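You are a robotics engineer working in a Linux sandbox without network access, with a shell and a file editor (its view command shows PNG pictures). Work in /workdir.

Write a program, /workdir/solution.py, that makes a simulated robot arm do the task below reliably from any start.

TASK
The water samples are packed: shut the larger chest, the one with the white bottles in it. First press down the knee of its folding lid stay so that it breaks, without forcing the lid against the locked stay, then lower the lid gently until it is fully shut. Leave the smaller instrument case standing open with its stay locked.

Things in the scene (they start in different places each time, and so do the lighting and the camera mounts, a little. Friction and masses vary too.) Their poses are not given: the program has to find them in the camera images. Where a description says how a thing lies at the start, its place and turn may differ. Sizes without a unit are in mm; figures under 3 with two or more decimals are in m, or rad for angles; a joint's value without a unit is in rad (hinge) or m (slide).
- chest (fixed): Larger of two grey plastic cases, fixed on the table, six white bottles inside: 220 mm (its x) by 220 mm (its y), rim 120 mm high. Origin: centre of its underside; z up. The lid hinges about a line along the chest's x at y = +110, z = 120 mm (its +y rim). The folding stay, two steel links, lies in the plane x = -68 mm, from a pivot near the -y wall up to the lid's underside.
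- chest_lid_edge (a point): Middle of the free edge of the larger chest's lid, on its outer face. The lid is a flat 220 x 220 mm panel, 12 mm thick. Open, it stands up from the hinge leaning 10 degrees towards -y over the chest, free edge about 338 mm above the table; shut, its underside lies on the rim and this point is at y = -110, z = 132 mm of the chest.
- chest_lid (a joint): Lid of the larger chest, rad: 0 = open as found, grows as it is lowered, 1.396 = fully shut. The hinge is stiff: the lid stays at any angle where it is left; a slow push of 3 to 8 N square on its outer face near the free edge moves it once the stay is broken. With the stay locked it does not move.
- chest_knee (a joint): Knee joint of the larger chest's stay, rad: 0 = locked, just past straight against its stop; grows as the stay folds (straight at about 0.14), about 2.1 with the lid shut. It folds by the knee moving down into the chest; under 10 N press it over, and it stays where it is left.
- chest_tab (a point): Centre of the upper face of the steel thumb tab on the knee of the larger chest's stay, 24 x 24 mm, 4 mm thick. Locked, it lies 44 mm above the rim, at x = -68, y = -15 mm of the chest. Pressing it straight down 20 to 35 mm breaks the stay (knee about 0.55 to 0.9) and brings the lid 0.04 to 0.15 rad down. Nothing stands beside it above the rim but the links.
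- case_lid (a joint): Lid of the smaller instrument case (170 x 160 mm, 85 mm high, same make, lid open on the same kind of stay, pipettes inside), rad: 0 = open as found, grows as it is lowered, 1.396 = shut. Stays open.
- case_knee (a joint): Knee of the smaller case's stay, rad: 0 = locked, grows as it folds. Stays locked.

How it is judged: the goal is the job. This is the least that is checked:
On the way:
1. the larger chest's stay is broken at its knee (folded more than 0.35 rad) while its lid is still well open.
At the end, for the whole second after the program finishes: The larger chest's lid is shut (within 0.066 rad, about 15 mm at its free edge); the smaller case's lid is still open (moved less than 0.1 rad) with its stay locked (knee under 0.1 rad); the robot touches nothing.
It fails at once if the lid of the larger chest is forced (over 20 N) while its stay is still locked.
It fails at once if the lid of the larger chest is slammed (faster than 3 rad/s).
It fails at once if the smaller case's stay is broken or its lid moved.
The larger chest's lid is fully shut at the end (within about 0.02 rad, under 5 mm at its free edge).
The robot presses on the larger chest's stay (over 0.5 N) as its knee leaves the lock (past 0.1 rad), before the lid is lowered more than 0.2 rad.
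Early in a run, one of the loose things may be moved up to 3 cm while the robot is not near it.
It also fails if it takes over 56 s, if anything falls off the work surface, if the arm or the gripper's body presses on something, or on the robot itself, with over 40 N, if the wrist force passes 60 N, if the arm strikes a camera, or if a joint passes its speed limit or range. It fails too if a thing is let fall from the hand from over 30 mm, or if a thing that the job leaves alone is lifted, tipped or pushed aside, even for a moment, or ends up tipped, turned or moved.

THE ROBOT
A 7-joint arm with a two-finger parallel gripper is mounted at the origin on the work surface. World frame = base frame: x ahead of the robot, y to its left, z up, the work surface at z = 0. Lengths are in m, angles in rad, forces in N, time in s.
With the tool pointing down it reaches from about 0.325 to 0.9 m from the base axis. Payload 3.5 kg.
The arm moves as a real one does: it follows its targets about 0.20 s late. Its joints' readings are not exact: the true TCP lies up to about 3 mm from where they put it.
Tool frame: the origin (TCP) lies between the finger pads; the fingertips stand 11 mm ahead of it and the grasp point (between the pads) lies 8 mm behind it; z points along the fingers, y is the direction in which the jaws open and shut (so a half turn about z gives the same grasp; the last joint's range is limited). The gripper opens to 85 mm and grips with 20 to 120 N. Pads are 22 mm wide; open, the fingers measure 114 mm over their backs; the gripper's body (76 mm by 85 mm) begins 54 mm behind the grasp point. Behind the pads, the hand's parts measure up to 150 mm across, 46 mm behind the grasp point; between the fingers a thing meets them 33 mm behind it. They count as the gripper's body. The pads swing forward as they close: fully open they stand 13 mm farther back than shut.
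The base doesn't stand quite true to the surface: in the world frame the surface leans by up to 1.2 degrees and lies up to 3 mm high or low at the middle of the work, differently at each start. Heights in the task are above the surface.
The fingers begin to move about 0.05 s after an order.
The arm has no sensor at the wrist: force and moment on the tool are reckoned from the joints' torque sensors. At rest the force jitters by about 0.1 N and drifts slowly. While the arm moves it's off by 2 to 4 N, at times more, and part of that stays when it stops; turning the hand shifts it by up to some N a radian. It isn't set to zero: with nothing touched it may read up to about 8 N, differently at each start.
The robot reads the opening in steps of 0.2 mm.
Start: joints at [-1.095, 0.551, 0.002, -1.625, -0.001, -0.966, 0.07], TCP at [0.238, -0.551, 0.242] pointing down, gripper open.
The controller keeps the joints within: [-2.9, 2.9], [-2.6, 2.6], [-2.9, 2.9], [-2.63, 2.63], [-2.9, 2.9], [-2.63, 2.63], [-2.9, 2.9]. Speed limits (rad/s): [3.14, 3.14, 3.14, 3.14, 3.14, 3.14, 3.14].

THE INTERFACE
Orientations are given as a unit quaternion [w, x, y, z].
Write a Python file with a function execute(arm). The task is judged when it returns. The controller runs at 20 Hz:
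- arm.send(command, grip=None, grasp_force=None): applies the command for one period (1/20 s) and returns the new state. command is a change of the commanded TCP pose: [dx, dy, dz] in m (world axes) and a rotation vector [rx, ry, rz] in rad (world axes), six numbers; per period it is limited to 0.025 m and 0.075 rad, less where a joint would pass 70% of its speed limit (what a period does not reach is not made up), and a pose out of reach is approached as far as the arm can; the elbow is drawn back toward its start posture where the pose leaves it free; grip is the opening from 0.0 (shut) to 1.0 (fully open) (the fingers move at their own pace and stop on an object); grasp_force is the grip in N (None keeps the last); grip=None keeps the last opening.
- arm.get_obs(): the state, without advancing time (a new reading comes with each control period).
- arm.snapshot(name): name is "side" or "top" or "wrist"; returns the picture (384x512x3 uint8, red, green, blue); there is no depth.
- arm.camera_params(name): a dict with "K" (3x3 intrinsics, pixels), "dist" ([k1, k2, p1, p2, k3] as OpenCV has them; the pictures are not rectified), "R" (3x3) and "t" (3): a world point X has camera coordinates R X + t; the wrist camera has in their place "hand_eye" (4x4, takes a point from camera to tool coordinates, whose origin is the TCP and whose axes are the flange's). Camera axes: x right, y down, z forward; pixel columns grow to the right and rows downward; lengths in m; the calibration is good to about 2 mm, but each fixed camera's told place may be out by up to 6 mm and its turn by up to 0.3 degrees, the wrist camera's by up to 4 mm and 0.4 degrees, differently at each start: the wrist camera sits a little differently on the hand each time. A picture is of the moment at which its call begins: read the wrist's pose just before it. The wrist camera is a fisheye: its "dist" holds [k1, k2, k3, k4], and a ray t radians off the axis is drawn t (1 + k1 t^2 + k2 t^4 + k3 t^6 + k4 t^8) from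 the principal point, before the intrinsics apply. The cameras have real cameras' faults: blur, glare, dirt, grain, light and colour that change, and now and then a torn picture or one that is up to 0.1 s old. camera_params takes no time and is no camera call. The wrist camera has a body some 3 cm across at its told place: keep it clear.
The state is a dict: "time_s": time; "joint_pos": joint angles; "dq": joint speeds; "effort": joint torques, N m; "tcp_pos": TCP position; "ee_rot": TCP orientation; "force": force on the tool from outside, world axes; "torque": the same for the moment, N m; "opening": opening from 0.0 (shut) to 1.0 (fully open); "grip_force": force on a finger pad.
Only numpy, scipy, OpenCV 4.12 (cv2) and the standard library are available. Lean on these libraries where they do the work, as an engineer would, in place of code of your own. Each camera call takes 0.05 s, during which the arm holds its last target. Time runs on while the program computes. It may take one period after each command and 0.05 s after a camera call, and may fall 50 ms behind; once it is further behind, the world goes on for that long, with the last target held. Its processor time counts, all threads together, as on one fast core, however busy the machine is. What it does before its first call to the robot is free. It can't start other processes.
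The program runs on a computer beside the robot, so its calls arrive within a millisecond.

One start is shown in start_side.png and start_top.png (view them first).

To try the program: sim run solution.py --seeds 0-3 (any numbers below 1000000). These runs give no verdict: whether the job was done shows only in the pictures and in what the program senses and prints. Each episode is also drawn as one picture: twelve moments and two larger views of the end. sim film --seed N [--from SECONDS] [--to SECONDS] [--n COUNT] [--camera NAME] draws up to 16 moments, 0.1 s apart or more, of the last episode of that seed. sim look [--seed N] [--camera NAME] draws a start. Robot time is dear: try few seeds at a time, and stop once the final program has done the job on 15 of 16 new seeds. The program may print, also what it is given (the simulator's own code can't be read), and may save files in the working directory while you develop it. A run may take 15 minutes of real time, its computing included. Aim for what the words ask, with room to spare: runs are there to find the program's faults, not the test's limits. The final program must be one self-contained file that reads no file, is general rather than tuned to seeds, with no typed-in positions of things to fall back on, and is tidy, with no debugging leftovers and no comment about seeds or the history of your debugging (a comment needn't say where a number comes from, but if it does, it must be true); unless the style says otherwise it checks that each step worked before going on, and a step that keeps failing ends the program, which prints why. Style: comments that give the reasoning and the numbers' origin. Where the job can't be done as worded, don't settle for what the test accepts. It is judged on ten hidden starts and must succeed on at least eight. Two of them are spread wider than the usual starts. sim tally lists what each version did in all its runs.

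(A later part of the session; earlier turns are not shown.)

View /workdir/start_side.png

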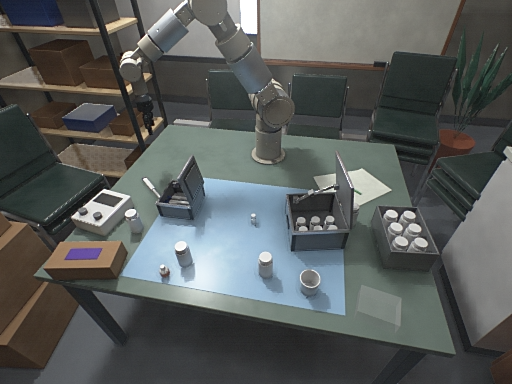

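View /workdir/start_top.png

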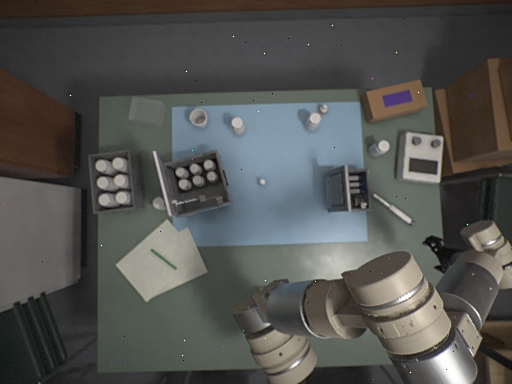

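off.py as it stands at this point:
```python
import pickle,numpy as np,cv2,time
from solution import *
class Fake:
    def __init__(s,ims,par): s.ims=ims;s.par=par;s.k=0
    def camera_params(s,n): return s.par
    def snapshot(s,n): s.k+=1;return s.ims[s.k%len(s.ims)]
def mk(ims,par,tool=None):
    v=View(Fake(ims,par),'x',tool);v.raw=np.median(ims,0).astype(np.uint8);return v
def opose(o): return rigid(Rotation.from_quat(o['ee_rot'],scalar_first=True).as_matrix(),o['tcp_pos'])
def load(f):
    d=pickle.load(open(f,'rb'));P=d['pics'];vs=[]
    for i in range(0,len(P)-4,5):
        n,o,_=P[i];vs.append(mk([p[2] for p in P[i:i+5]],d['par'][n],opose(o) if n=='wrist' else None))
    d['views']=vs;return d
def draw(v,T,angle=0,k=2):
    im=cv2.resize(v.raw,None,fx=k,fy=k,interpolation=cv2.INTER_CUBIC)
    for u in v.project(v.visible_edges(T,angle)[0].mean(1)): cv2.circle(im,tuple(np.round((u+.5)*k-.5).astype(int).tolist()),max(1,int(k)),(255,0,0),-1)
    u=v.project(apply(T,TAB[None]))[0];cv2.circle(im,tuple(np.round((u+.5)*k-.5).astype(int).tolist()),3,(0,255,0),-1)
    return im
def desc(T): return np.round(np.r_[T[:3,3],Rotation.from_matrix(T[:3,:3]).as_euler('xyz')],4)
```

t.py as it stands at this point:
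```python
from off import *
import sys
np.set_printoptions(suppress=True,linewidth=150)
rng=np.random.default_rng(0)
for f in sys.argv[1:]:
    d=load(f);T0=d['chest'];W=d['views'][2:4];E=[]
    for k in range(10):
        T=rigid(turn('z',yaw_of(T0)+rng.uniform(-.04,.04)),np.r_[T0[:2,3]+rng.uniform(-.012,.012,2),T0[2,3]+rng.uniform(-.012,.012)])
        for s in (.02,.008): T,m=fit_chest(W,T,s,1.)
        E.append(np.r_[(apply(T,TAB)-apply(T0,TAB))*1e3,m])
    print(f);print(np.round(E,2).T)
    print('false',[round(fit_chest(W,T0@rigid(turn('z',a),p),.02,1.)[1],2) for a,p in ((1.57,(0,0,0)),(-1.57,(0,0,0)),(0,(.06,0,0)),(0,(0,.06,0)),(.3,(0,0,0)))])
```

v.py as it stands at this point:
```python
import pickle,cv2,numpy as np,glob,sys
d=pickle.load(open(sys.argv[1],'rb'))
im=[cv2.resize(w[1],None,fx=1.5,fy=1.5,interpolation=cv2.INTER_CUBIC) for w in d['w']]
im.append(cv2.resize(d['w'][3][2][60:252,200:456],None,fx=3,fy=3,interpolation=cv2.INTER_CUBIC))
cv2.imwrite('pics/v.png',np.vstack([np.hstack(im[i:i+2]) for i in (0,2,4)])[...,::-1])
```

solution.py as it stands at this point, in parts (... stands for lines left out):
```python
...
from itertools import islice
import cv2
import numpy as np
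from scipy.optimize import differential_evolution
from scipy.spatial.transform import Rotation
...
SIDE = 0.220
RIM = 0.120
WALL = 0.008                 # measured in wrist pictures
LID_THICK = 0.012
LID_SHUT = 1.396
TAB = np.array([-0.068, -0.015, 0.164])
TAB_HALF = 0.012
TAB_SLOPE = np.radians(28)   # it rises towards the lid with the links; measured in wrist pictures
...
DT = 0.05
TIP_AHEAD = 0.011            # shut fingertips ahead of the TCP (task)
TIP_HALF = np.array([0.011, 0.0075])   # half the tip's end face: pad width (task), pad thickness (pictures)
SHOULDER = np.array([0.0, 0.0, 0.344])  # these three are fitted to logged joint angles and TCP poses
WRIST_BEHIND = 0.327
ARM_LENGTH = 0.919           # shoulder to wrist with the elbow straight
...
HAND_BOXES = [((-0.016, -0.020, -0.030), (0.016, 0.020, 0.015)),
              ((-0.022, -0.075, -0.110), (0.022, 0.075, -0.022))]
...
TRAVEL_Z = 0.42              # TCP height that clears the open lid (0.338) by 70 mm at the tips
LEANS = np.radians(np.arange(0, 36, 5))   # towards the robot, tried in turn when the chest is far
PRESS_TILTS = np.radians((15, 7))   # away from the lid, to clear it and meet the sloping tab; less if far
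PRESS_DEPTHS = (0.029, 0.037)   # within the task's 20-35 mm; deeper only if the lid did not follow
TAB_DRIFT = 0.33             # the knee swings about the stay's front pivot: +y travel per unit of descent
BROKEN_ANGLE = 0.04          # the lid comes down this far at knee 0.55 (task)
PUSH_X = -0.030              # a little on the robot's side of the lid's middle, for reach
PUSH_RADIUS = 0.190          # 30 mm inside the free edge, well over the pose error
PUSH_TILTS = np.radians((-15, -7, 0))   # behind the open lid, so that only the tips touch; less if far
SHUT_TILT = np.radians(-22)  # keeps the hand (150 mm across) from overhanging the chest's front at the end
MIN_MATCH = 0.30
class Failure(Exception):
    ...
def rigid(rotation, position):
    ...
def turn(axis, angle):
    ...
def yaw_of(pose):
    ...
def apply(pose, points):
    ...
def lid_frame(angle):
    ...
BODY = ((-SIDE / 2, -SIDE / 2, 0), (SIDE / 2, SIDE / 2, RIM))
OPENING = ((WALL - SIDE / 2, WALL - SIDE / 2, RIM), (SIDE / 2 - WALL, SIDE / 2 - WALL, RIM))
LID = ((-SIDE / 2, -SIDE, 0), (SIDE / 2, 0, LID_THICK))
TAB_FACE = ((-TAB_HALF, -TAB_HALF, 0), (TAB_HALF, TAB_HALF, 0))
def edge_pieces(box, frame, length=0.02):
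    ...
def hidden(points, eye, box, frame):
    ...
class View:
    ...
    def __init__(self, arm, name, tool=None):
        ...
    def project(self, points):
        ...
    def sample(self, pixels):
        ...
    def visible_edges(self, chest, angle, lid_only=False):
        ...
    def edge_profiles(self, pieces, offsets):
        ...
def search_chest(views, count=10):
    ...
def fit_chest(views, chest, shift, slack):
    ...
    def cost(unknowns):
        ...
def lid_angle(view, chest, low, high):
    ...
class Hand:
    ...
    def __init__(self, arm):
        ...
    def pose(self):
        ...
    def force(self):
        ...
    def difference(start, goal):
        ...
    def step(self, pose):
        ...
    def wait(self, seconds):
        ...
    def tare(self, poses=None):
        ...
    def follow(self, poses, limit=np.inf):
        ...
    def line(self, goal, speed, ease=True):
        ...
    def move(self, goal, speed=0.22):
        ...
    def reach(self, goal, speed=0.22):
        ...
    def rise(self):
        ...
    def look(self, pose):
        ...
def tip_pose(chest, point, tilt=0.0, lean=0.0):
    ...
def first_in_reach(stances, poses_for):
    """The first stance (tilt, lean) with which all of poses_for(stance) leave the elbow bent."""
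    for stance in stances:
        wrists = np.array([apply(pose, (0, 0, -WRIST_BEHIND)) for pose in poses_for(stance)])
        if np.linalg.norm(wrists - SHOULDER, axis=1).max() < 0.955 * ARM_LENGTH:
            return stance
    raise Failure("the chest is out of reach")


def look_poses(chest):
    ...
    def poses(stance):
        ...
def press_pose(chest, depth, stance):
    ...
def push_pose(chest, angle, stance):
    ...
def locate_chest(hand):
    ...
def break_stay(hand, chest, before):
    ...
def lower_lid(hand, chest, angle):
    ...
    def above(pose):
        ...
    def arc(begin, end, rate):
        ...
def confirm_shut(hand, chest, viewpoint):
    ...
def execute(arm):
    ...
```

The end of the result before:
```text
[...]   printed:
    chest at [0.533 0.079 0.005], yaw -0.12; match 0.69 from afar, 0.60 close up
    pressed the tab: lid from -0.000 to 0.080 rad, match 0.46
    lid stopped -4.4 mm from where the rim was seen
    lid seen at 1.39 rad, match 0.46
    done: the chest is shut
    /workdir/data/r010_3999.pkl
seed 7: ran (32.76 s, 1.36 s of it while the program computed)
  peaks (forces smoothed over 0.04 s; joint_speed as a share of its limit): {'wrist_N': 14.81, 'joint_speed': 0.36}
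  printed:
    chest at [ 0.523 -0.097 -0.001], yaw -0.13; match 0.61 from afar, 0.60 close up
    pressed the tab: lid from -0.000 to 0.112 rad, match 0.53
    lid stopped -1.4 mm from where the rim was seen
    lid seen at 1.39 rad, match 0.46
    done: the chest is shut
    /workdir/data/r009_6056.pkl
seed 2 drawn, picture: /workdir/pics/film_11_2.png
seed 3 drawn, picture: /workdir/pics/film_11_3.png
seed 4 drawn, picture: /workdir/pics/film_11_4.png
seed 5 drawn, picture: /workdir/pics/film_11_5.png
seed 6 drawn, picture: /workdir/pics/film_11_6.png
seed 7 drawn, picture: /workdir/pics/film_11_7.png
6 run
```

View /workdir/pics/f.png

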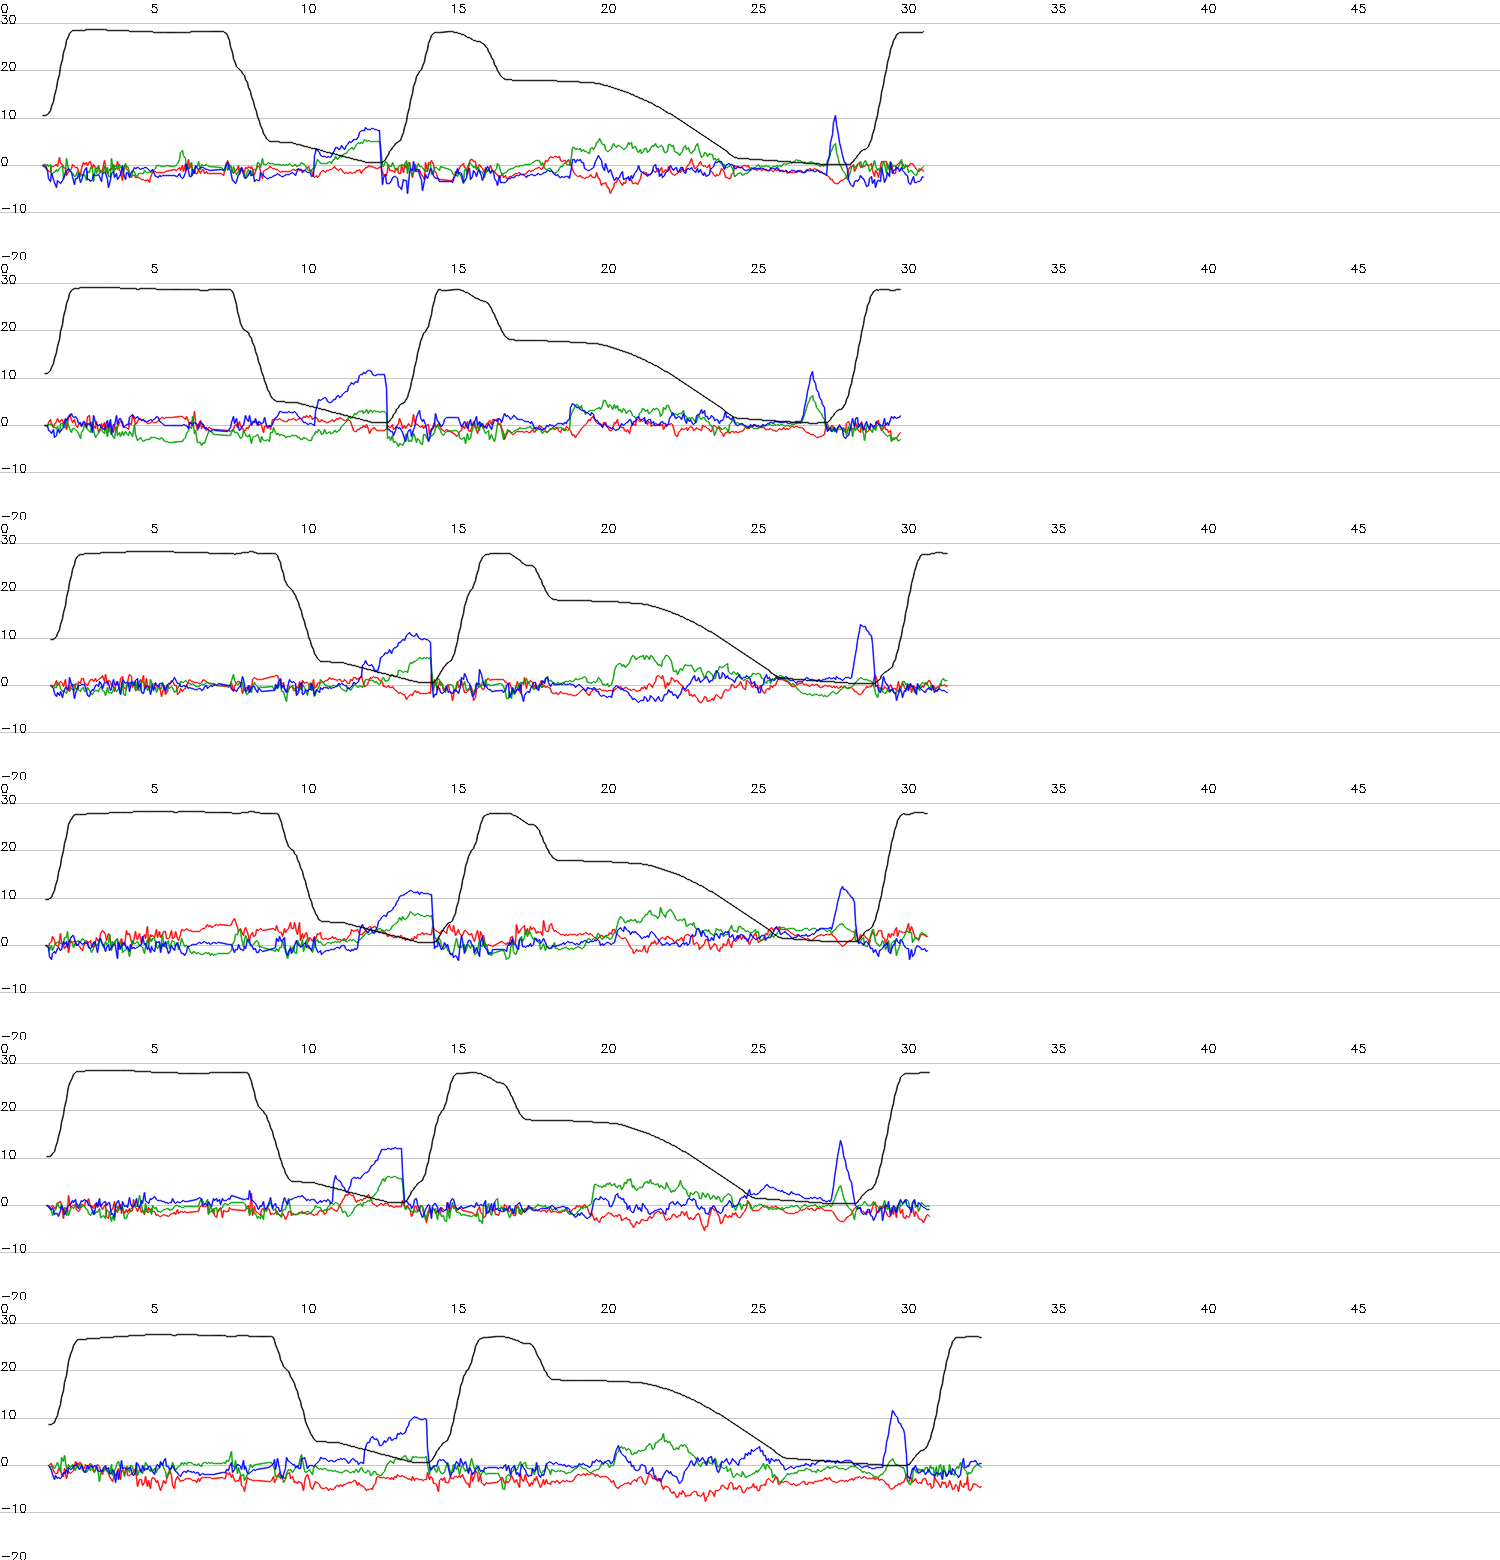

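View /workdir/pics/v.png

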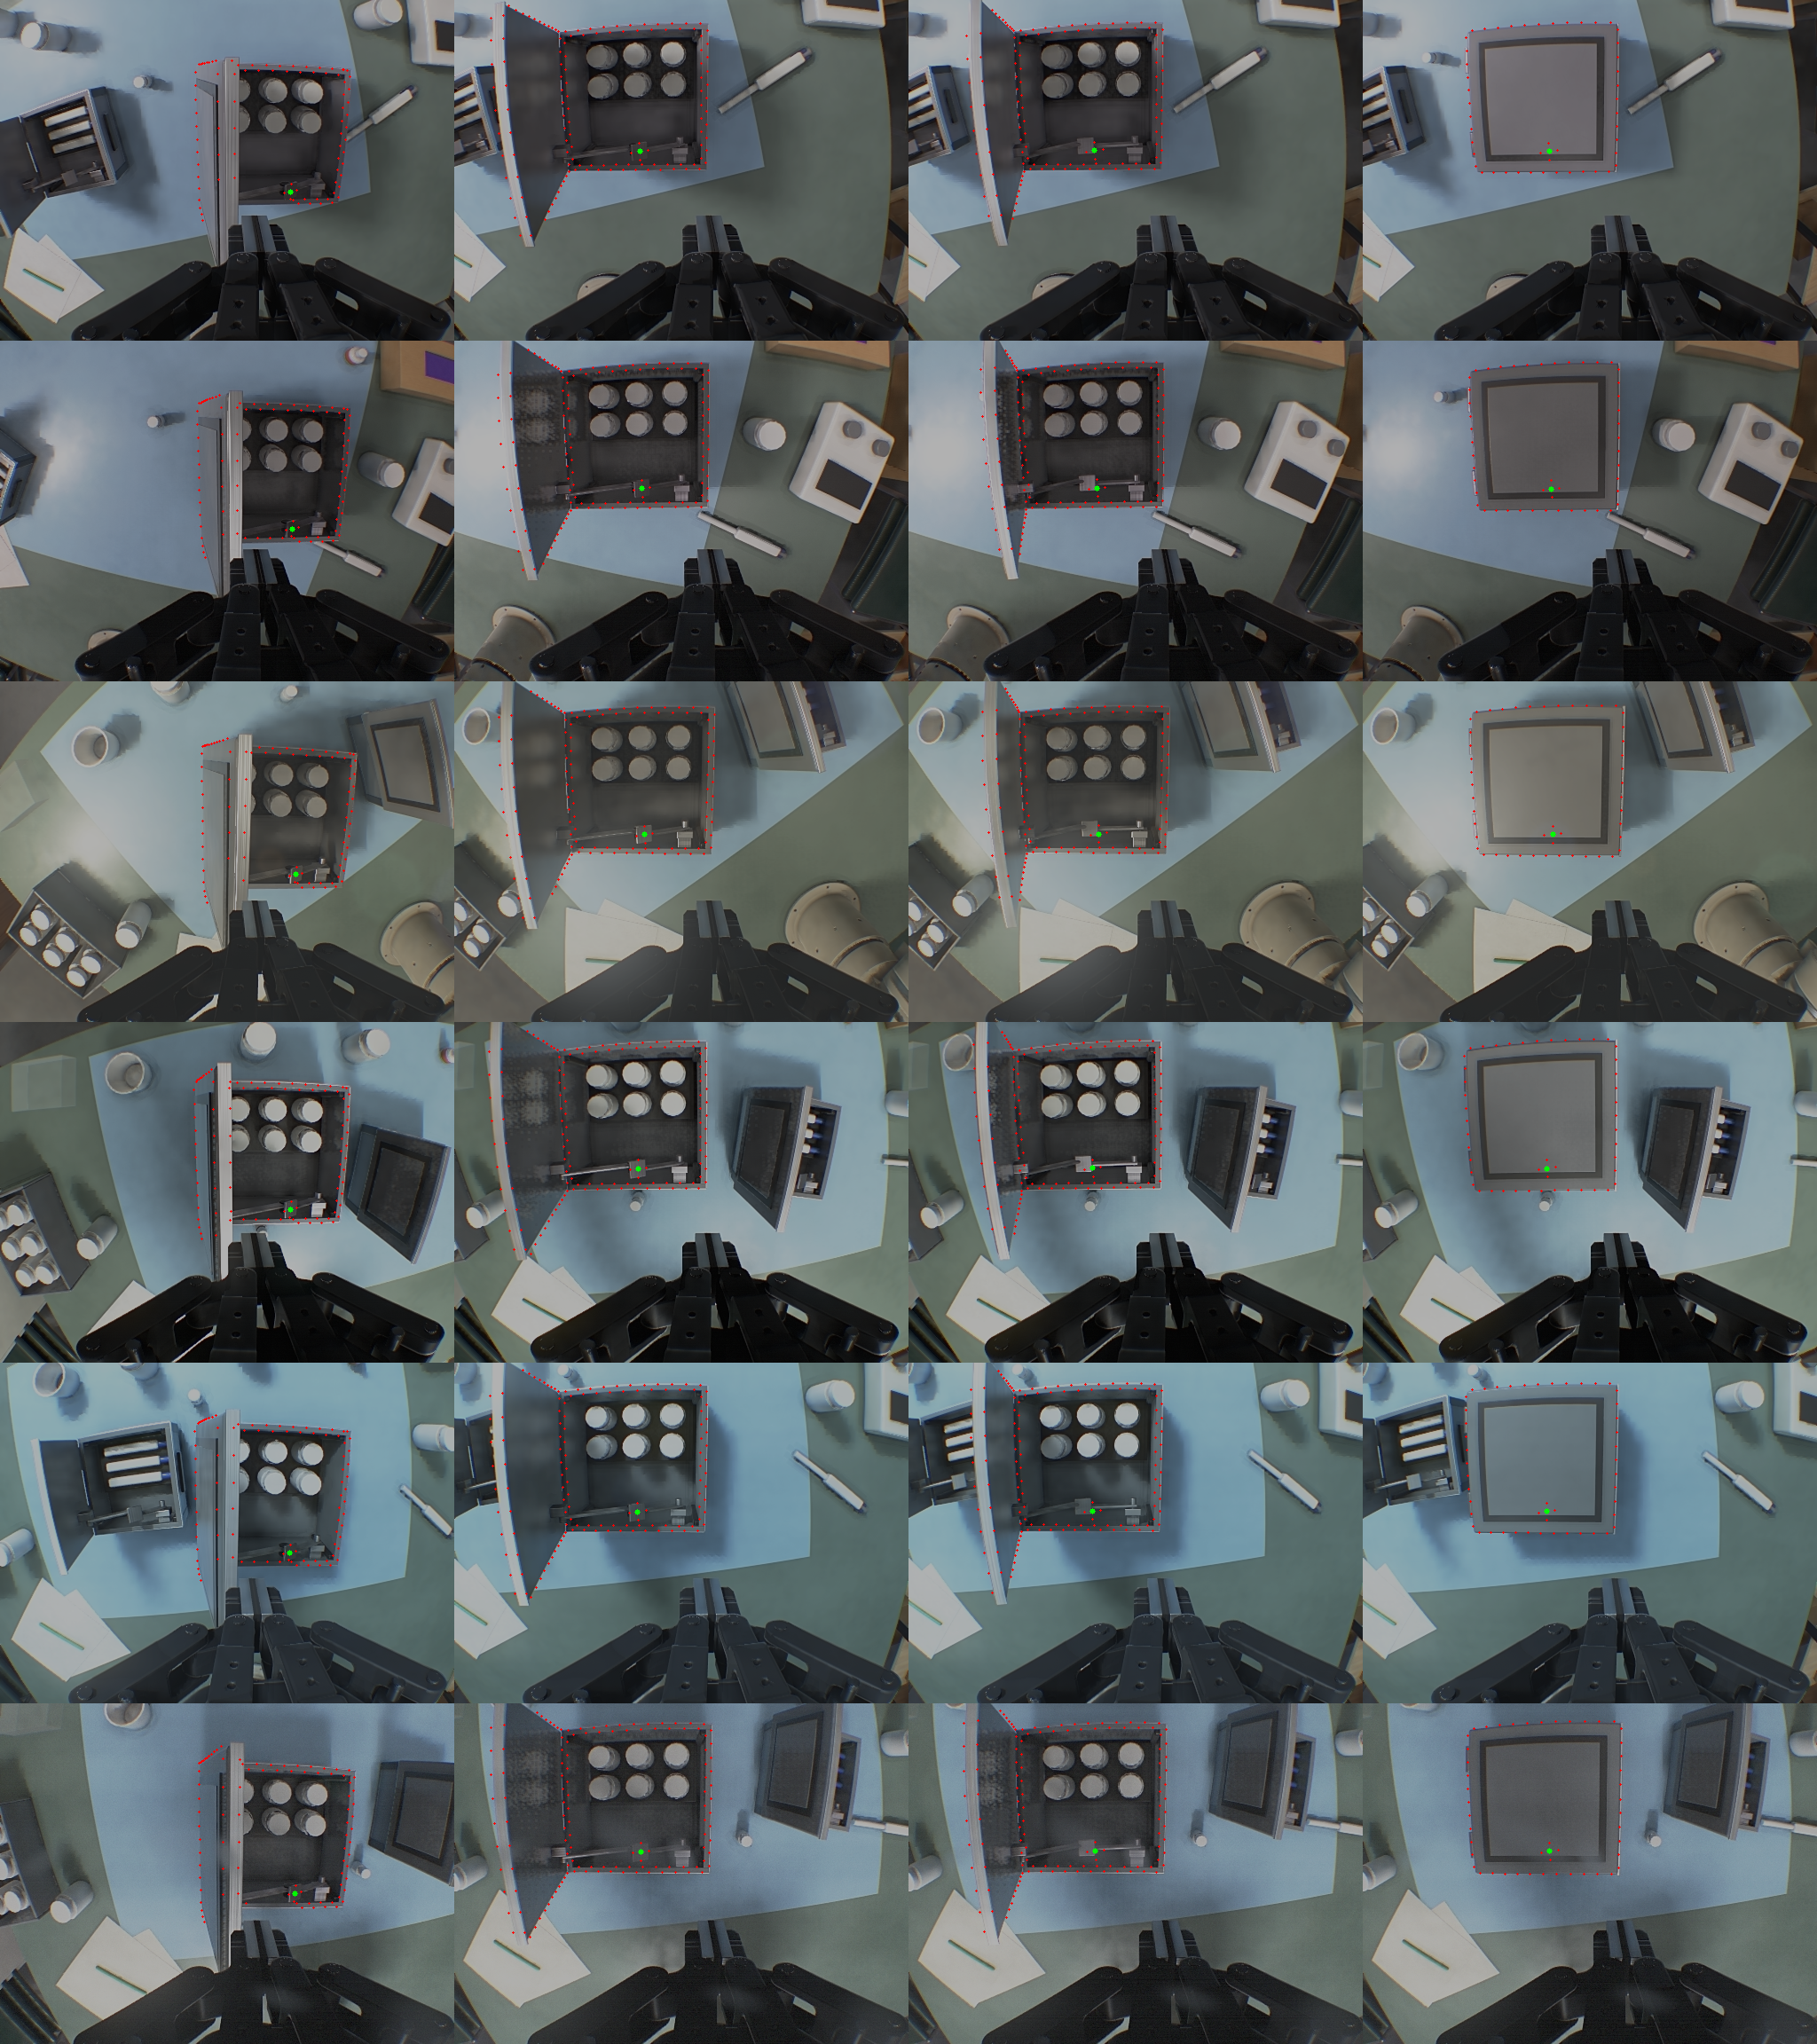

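```bash
cd /workdir; cat > t.py <<'E'
from off import *
import glob
rows=[]
for f in ('data/r006_5806.pkl','data/r008_6568.pkl'):
    d=load(f);T=d['chest'];W=d['views'][2:]
    r=[]
    for v,x in ((W[0],200),(W[1],20)):
        im=cv2.resize(v.raw,None,fx=4,fy=4,interpolation=cv2.INTER_CUBIC)
        P=edge_pieces(LID,T@lid_frame(0),.008)
        for u in v.project(P.reshape(-1,3)): cv2.circle(im,tuple(np.round((u+.5)*4-.5).astype(int).tolist()),2,(255,0,0),-1)
        r.append(im[:1200,x*4:x*4+500])
    rows+=r
cv2.imwrite('pics/v.png',np.hstack(rows)[...,::-1])
E
python3 t.py
```

View /workdir/pics/v.png

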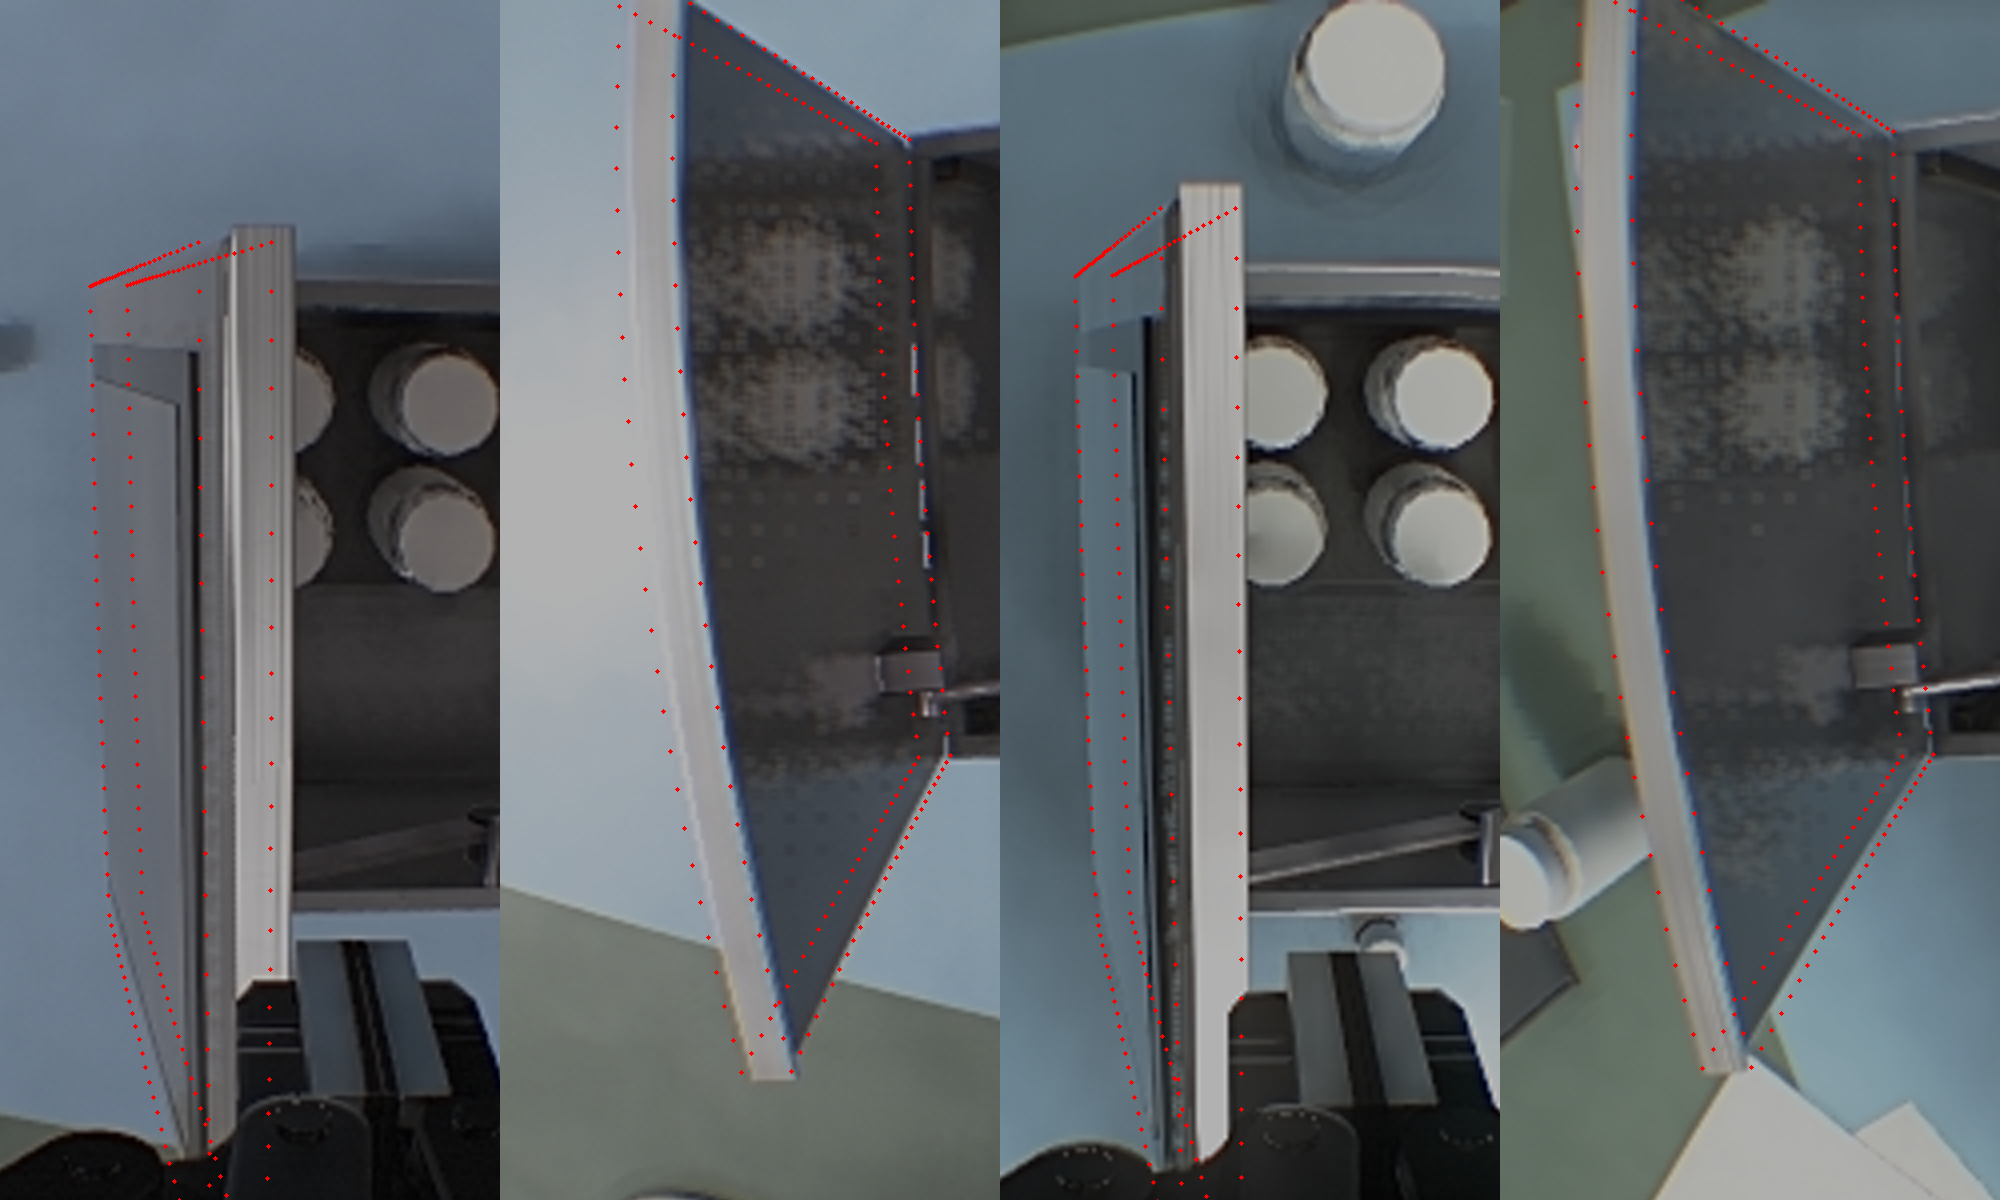

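```bash
cd /workdir; python3 - <<'E'
s=open('solution.py').read()
def rep(a,b):
    global s
    assert s.count(a)==1,a
    s=s.replace(a,b)
rep('''    for stance in stances:
        wrists = np.array([apply(pose, (0, 0, -WRIST_BEHIND)) for pose in poses_for(stance)])
        if np.linalg.norm(wrists - SHOULDER, axis=1).max() < 0.955 * ARM_LENGTH:
            return stance
''','''    for stretch in (0.955, 0.985):      # the elbow bent by 0.6 rad or, as a last resort, by 0.35
        for stance in stances:
            wrists = np.array([apply(pose, (0, 0, -WRIST_BEHIND)) for pose in poses_for(stance)])
            if np.linalg.norm(wrists - SHOULDER, axis=1).max() < stretch * ARM_LENGTH:
                return stance
''')
open('solution.py','w').write(s)
E
OMP_NUM_THREADS=1 python3 ksim.py | tail -25 | cut -c1-90
cat > t.py <<'E'
from off import *
import glob
from multiprocessing import Pool
cv2.setNumThreads(1)
def err(T,T0): return np.linalg.norm(apply(T,TAB)-apply(T0,TAB))*1e3
def degrade(v,mode,rng):
    x=v.raw.astype(np.float32)
    if mode==1: x=cv2.GaussianBlur(x,(0,0),1.2)*.45+rng.normal(0,5,x.shape)
    if mode==2: x=cv2.GaussianBlur(x,(0,0),.8)*1.7+35+rng.normal(0,5,x.shape)
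    v.image=np.log(cv2.GaussianBlur(np.clip(x,0,255).astype(np.float32),(0,0),.8)+20)
def job(f):
    d=load(f);T0=d['chest'];V=d['views'];rng=np.random.default_rng(0);o=f
    for mode in range(3):
        for v in V: degrade(v,mode,rng)
        ps=search_chest(V[:2]);fits=[fit_chest(V[:2],p,.015,2.5) for p in ps]
        rank=[err(T,T0)<25 for T,m in fits].index(True)
        fits.sort(key=lambda x:-x[1]);g=fits[0][0];riv=max(m for T,m in fits if err(T,T0)>25)
        T=rigid(turn('z',yaw_of(g)),np.r_[g[:2,3],0])
        for s in (.02,.008): T,m=fit_chest(V[2:4],T,s,1.)
        fl=max(fit_chest(V[2:4],T0@rigid(turn('z',a),(0,0,0)),.02,1.)[1] for a in (1.57,-1.57))
        o+='\n  %d rank %d far %.2f rival %.2f err %.0f | close %.2f flip %.2f err %.1f | unmoved %.3f %.2f pressed %.3f %.2f | end %.2f'%(mode,rank,fits[0][1],riv,err(g,T0),m,fl,err(T,T0),*lid_angle(V[3],T,-.04,.4),*lid_angle(V[4],T,-.04,.4),lid_angle(V[5],T,0,LID_SHUT)[0])
    return o
import sys
for r in Pool(4).map(job,sys.argv[1:]): print(r)
E
OMP_NUM_THREADS=1 python3 t.py data/r*
```

```bash
cd /workdir; cat solution.py > dev2.py; cat >> dev2.py <<'E'
PRESS_DEPTHS=(0.002,0.029)
_cs=confirm_shut
def confirm_shut(hand,chest,vp):
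    _cs(hand,chest,vp)
    R=turn('x',np.radians(50))@turn('z',-np.pi/2)@np.diag([1.,-1,-1])
    hand.move(chest@rigid(R,(0,-0.15,0.36)));hand.reach(chest@rigid(R,(0,-0.15,0.17)))
    cv2.imwrite('/workdir/pics/gap.png',cv2.resize(hand.arm.snapshot('wrist')[...,::-1],None,fx=2.5,fy=2.5,interpolation=cv2.INTER_CUBIC))
E
sim run dev2.py --seeds 7
```

View /workdir/pics/gap.png

```text
(0.6, 0.38, -55) t=29 lost=0.0mm margin=0.83 minq6=0.50 minq4=0.55 v=2.07 the lid was not 
(0.6, 0.38, -30) t=29 lost=0.0mm margin=0.80 minq6=0.53 minq4=0.77 v=1.85 the lid was not 
(0.6, 0.38, 0) t=29 lost=0.0mm margin=0.77 minq6=0.69 minq4=0.76 v=1.24 the lid was not fe
(0.6, 0.38, 30) t=29 lost=0.0mm margin=0.74 minq6=0.89 minq4=1.00 v=0.96 the lid was not f
(0.6, 0.38, 55) t=29 lost=0.0mm margin=0.72 minq6=0.68 minq4=0.98 v=0.85 the lid was not f
(0.6, -0.38, -55) t=26 lost=0.0mm margin=0.90 minq6=0.76 minq4=0.78 v=1.02 the lid was not
(0.6, -0.38, -30) t=26 lost=0.0mm margin=1.00 minq6=0.85 minq4=0.98 v=0.91 the lid was not
(0.6, -0.38, 0) t=26 lost=0.0mm margin=1.00 minq6=0.60 minq4=0.90 v=0.88 the lid was not f
(0.6, -0.38, 30) t=27 lost=0.0mm margin=0.86 minq6=0.42 minq4=0.66 v=1.52 the lid was not 
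(0.6, -0.38, 55) t=27 lost=0.0mm margin=0.89 minq6=0.41 minq4=0.60 v=1.47 the lid was not 
(0.78, 0, -55) t=28 lost=0.0mm margin=1.00 minq6=0.67 minq4=0.70 v=1.11 the lid was not fe
(0.78, 0, -30) t=28 lost=0.0mm margin=1.00 minq6=0.81 minq4=0.70 v=1.04 the lid was not fe
(0.78, 0, 0) t=28 lost=0.0mm margin=1.00 minq6=0.97 minq4=0.78 v=0.79 the lid was not felt
(0.78, 0, 30) t=28 lost=0.0mm margin=0.86 minq6=0.75 minq4=0.61 v=0.87 the lid was not fel
(0.78, 0, 55) t=28 lost=0.0mm margin=0.95 minq6=0.59 minq4=0.62 v=1.04 the lid was not fel
(0.76, 0.33, -55) t=15 lost=0.0mm margin=0.91 minq6=0.71 minq4=0.82 v=1.14 the chest is ou
(0.76, 0.33, -30) t=29 lost=0.0mm margin=0.87 minq6=0.76 minq4=0.49 v=1.34 the lid was not
(0.76, 0.33, 0) t=29 lost=0.0mm margin=0.86 minq6=0.80 minq4=0.69 v=0.94 the lid was not f
(0.76, 0.33, 30) t=29 lost=0.0mm margin=0.82 minq6=0.89 minq4=0.73 v=0.82 the lid was not 
(0.76, 0.33, 55) t=29 lost=0.0mm margin=0.80 minq6=0.84 minq4=0.69 v=0.79 the lid was not 
(0.76, -0.33, -55) t=27 lost=0.0mm margin=1.00 minq6=0.81 minq4=0.80 v=0.91 the lid was no
(0.76, -0.33, -30) t=27 lost=0.0mm margin=1.00 minq6=0.86 minq4=0.71 v=0.74 the lid was no
(0.76, -0.33, 0) t=27 lost=0.0mm margin=1.00 minq6=0.90 minq4=0.72 v=0.77 the lid was not 
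(0.76, -0.33, 30) t=27 lost=0.0mm margin=0.91 minq6=0.70 minq4=0.39 v=1.21 the lid was not
(0.76, -0.33, 55) t=6 lost=0.0mm margin=1.00 minq6=0.97 minq4=0.72 v=1.17 the chest is out
data/r003_5291.pkl
  0 rank 0 far 0.62 rival 0.50 err 7 | close 0.55 flip 0.40 err 0.0 | unmoved -0.004 0.61 pressed 0.092 0.59 | end 1.36
  1 rank 0 far 0.52 rival 0.44 err 7 | close 0.44 flip 0.35 err 2.3 | unmoved -0.000 0.47 pressed 0.096 0.46 | end 0.94
  2 rank 0 far 0.39 rival 0.31 err 21 | close 0.36 flip 0.26 err 10.6 | unmoved -0.004 0.42 pressed 0.096 0.38 | end 0.98
data/r004_7481.pkl
  0 rank 0 far 0.60 rival 0.47 err 13 | close 0.57 flip 0.46 err 0.0 | unmoved 0.004 0.55 pressed 0.112 0.52 | end 1.39
  1 rank 0 far 0.50 rival 0.43 err 9 | close 0.44 flip 0.39 err 0.8 | unmoved -0.004 0.48 pressed 0.104 0.45 | end 1.39
  2 rank 0 far 0.48 rival 0.41 err 10 | close 0.49 flip 0.40 err 0.1 | unmoved 0.004 0.47 pressed 0.112 0.44 | end 1.39
data/r005_6525.pkl
  0 rank 0 far 0.62 rival 0.46 err 3 | close 0.62 flip 0.50 err 0.0 | unmoved 0.004 0.62 pressed 0.092 0.57 | end 1.39
  1 rank 0 far 0.51 rival 0.42 err 6 | close 0.50 flip 0.44 err 1.0 | unmoved -0.000 0.58 pressed 0.092 0.52 | end 1.39
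  2 rank 0 far 0.46 rival 0.36 err 5 | close 0.53 flip 0.45 err 1.3 | unmoved -0.000 0.53 pressed 0.092 0.47 | end 1.38
data/r006_5806.pkl
  0 rank 0 far 0.62 rival 0.52 err 3 | close 0.63 flip 0.52 err 0.0 | unmoved 0.004 0.55 pressed 0.124 0.53 | end 1.39
  1 rank 0 far 0.53 rival 0.43 err 5 | close 0.51 flip 0.44 err 1.1 | unmoved -0.000 0.50 pressed 0.124 0.47 | end 1.39
  2 rank 0 far 0.32 rival 0.31 err 22 | close 0.54 flip 0.46 err 0.5 | unmoved -0.004 0.43 pressed 0.116 0.42 | end 1.39
data/r007_3864.pkl
  0 rank 0 far 0.65 rival 0.52 err 11 | close 0.59 flip 0.45 err 0.0 | unmoved 0.004 0.52 pressed 0.124 0.47 | end 1.39
  1 rank 0 far 0.54 rival 0.45 err 19 | close 0.47 flip 0.39 err 0.8 | unmoved -0.000 0.49 pressed 0.124 0.42 | end 1.39
  2 rank 0 far 0.47 rival 0.43 err 17 | close 0.47 flip 0.38 err 0.9 | unmoved -0.004 0.39 pressed 0.116 0.33 | end 1.39
data/r008_6568.pkl
  0 rank 0 far 0.70 rival 0.52 err 4 | close 0.62 flip 0.55 err 0.0 | unmoved -0.004 0.50 pressed 0.136 0.46 | end 1.39
  1 rank 0 far 0.58 rival 0.48 err 10 | close 0.52 flip 0.47 err 0.3 | unmoved -0.004 0.46 pressed 0.136 0.41 | end 1.36
  2 rank 0 far 0.56 rival 0.44 err 4 | close 0.54 flip 0.47 err 1.1 | unmoved -0.004 0.42 pressed 0.132 0.37 | end 1.39
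data/r009_6056.pkl
  0 rank 0 far 0.61 rival 0.51 err 6 | close 0.60 flip 0.46 err 0.0 | unmoved -0.000 0.56 pressed 0.112 0.53 | end 1.39
  1 rank 0 far 0.51 rival 0.45 err 8 | close 0.48 flip 0.39 err 0.5 | unmoved -0.000 0.53 pressed 0.112 0.52 | end 1.39
  2 rank 0 far 0.34 rival 0.31 err 12 | close 0.50 flip 0.39 err 0.3 | unmoved -0.000 0.45 pressed 0.112 0.45 | end 1.39
data/r010_3999.pkl
  0 rank 0 far 0.69 rival 0.58 err 15 | close 0.60 flip 0.49 err 0.0 | unmoved -0.000 0.50 pressed 0.080 0.46 | end 1.39
  1 rank 0 far 0.59 rival 0.51 err 14 | close 0.48 flip 0.42 err 1.2 | unmoved -0.004 0.46 pressed 0.076 0.42 | end 1.39
  2 rank 0 far 0.40 rival 0.36 err 20 | close 0.51 flip 0.43 err 1.1 | unmoved -0.000 0.40 pressed 0.076 0.36 | end 1.39
```

```text
seed 7: ran (42.33 s, 1.27 s of it while the program computed)
  peaks (forces smoothed over 0.04 s; joint_speed as a share of its limit): {'wrist_N': 13.61, 'joint_speed': 0.36}
  printed:
    chest at [ 0.522 -0.097 -0.001], yaw -0.13; match 0.61 from afar, 0.60 close up
    pressed the tab: lid from -0.000 to -0.000 rad, match 0.57
    pressed the tab: lid from -0.000 to 0.112 rad, match 0.54
    lid stopped -1.5 mm from where the rim was seen
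    lid seen at 1.39 rad, match 0.46
    done: the chest is shut
seed 7 drawn, picture: /workdir/pics/film_12_7.png
1 run
```

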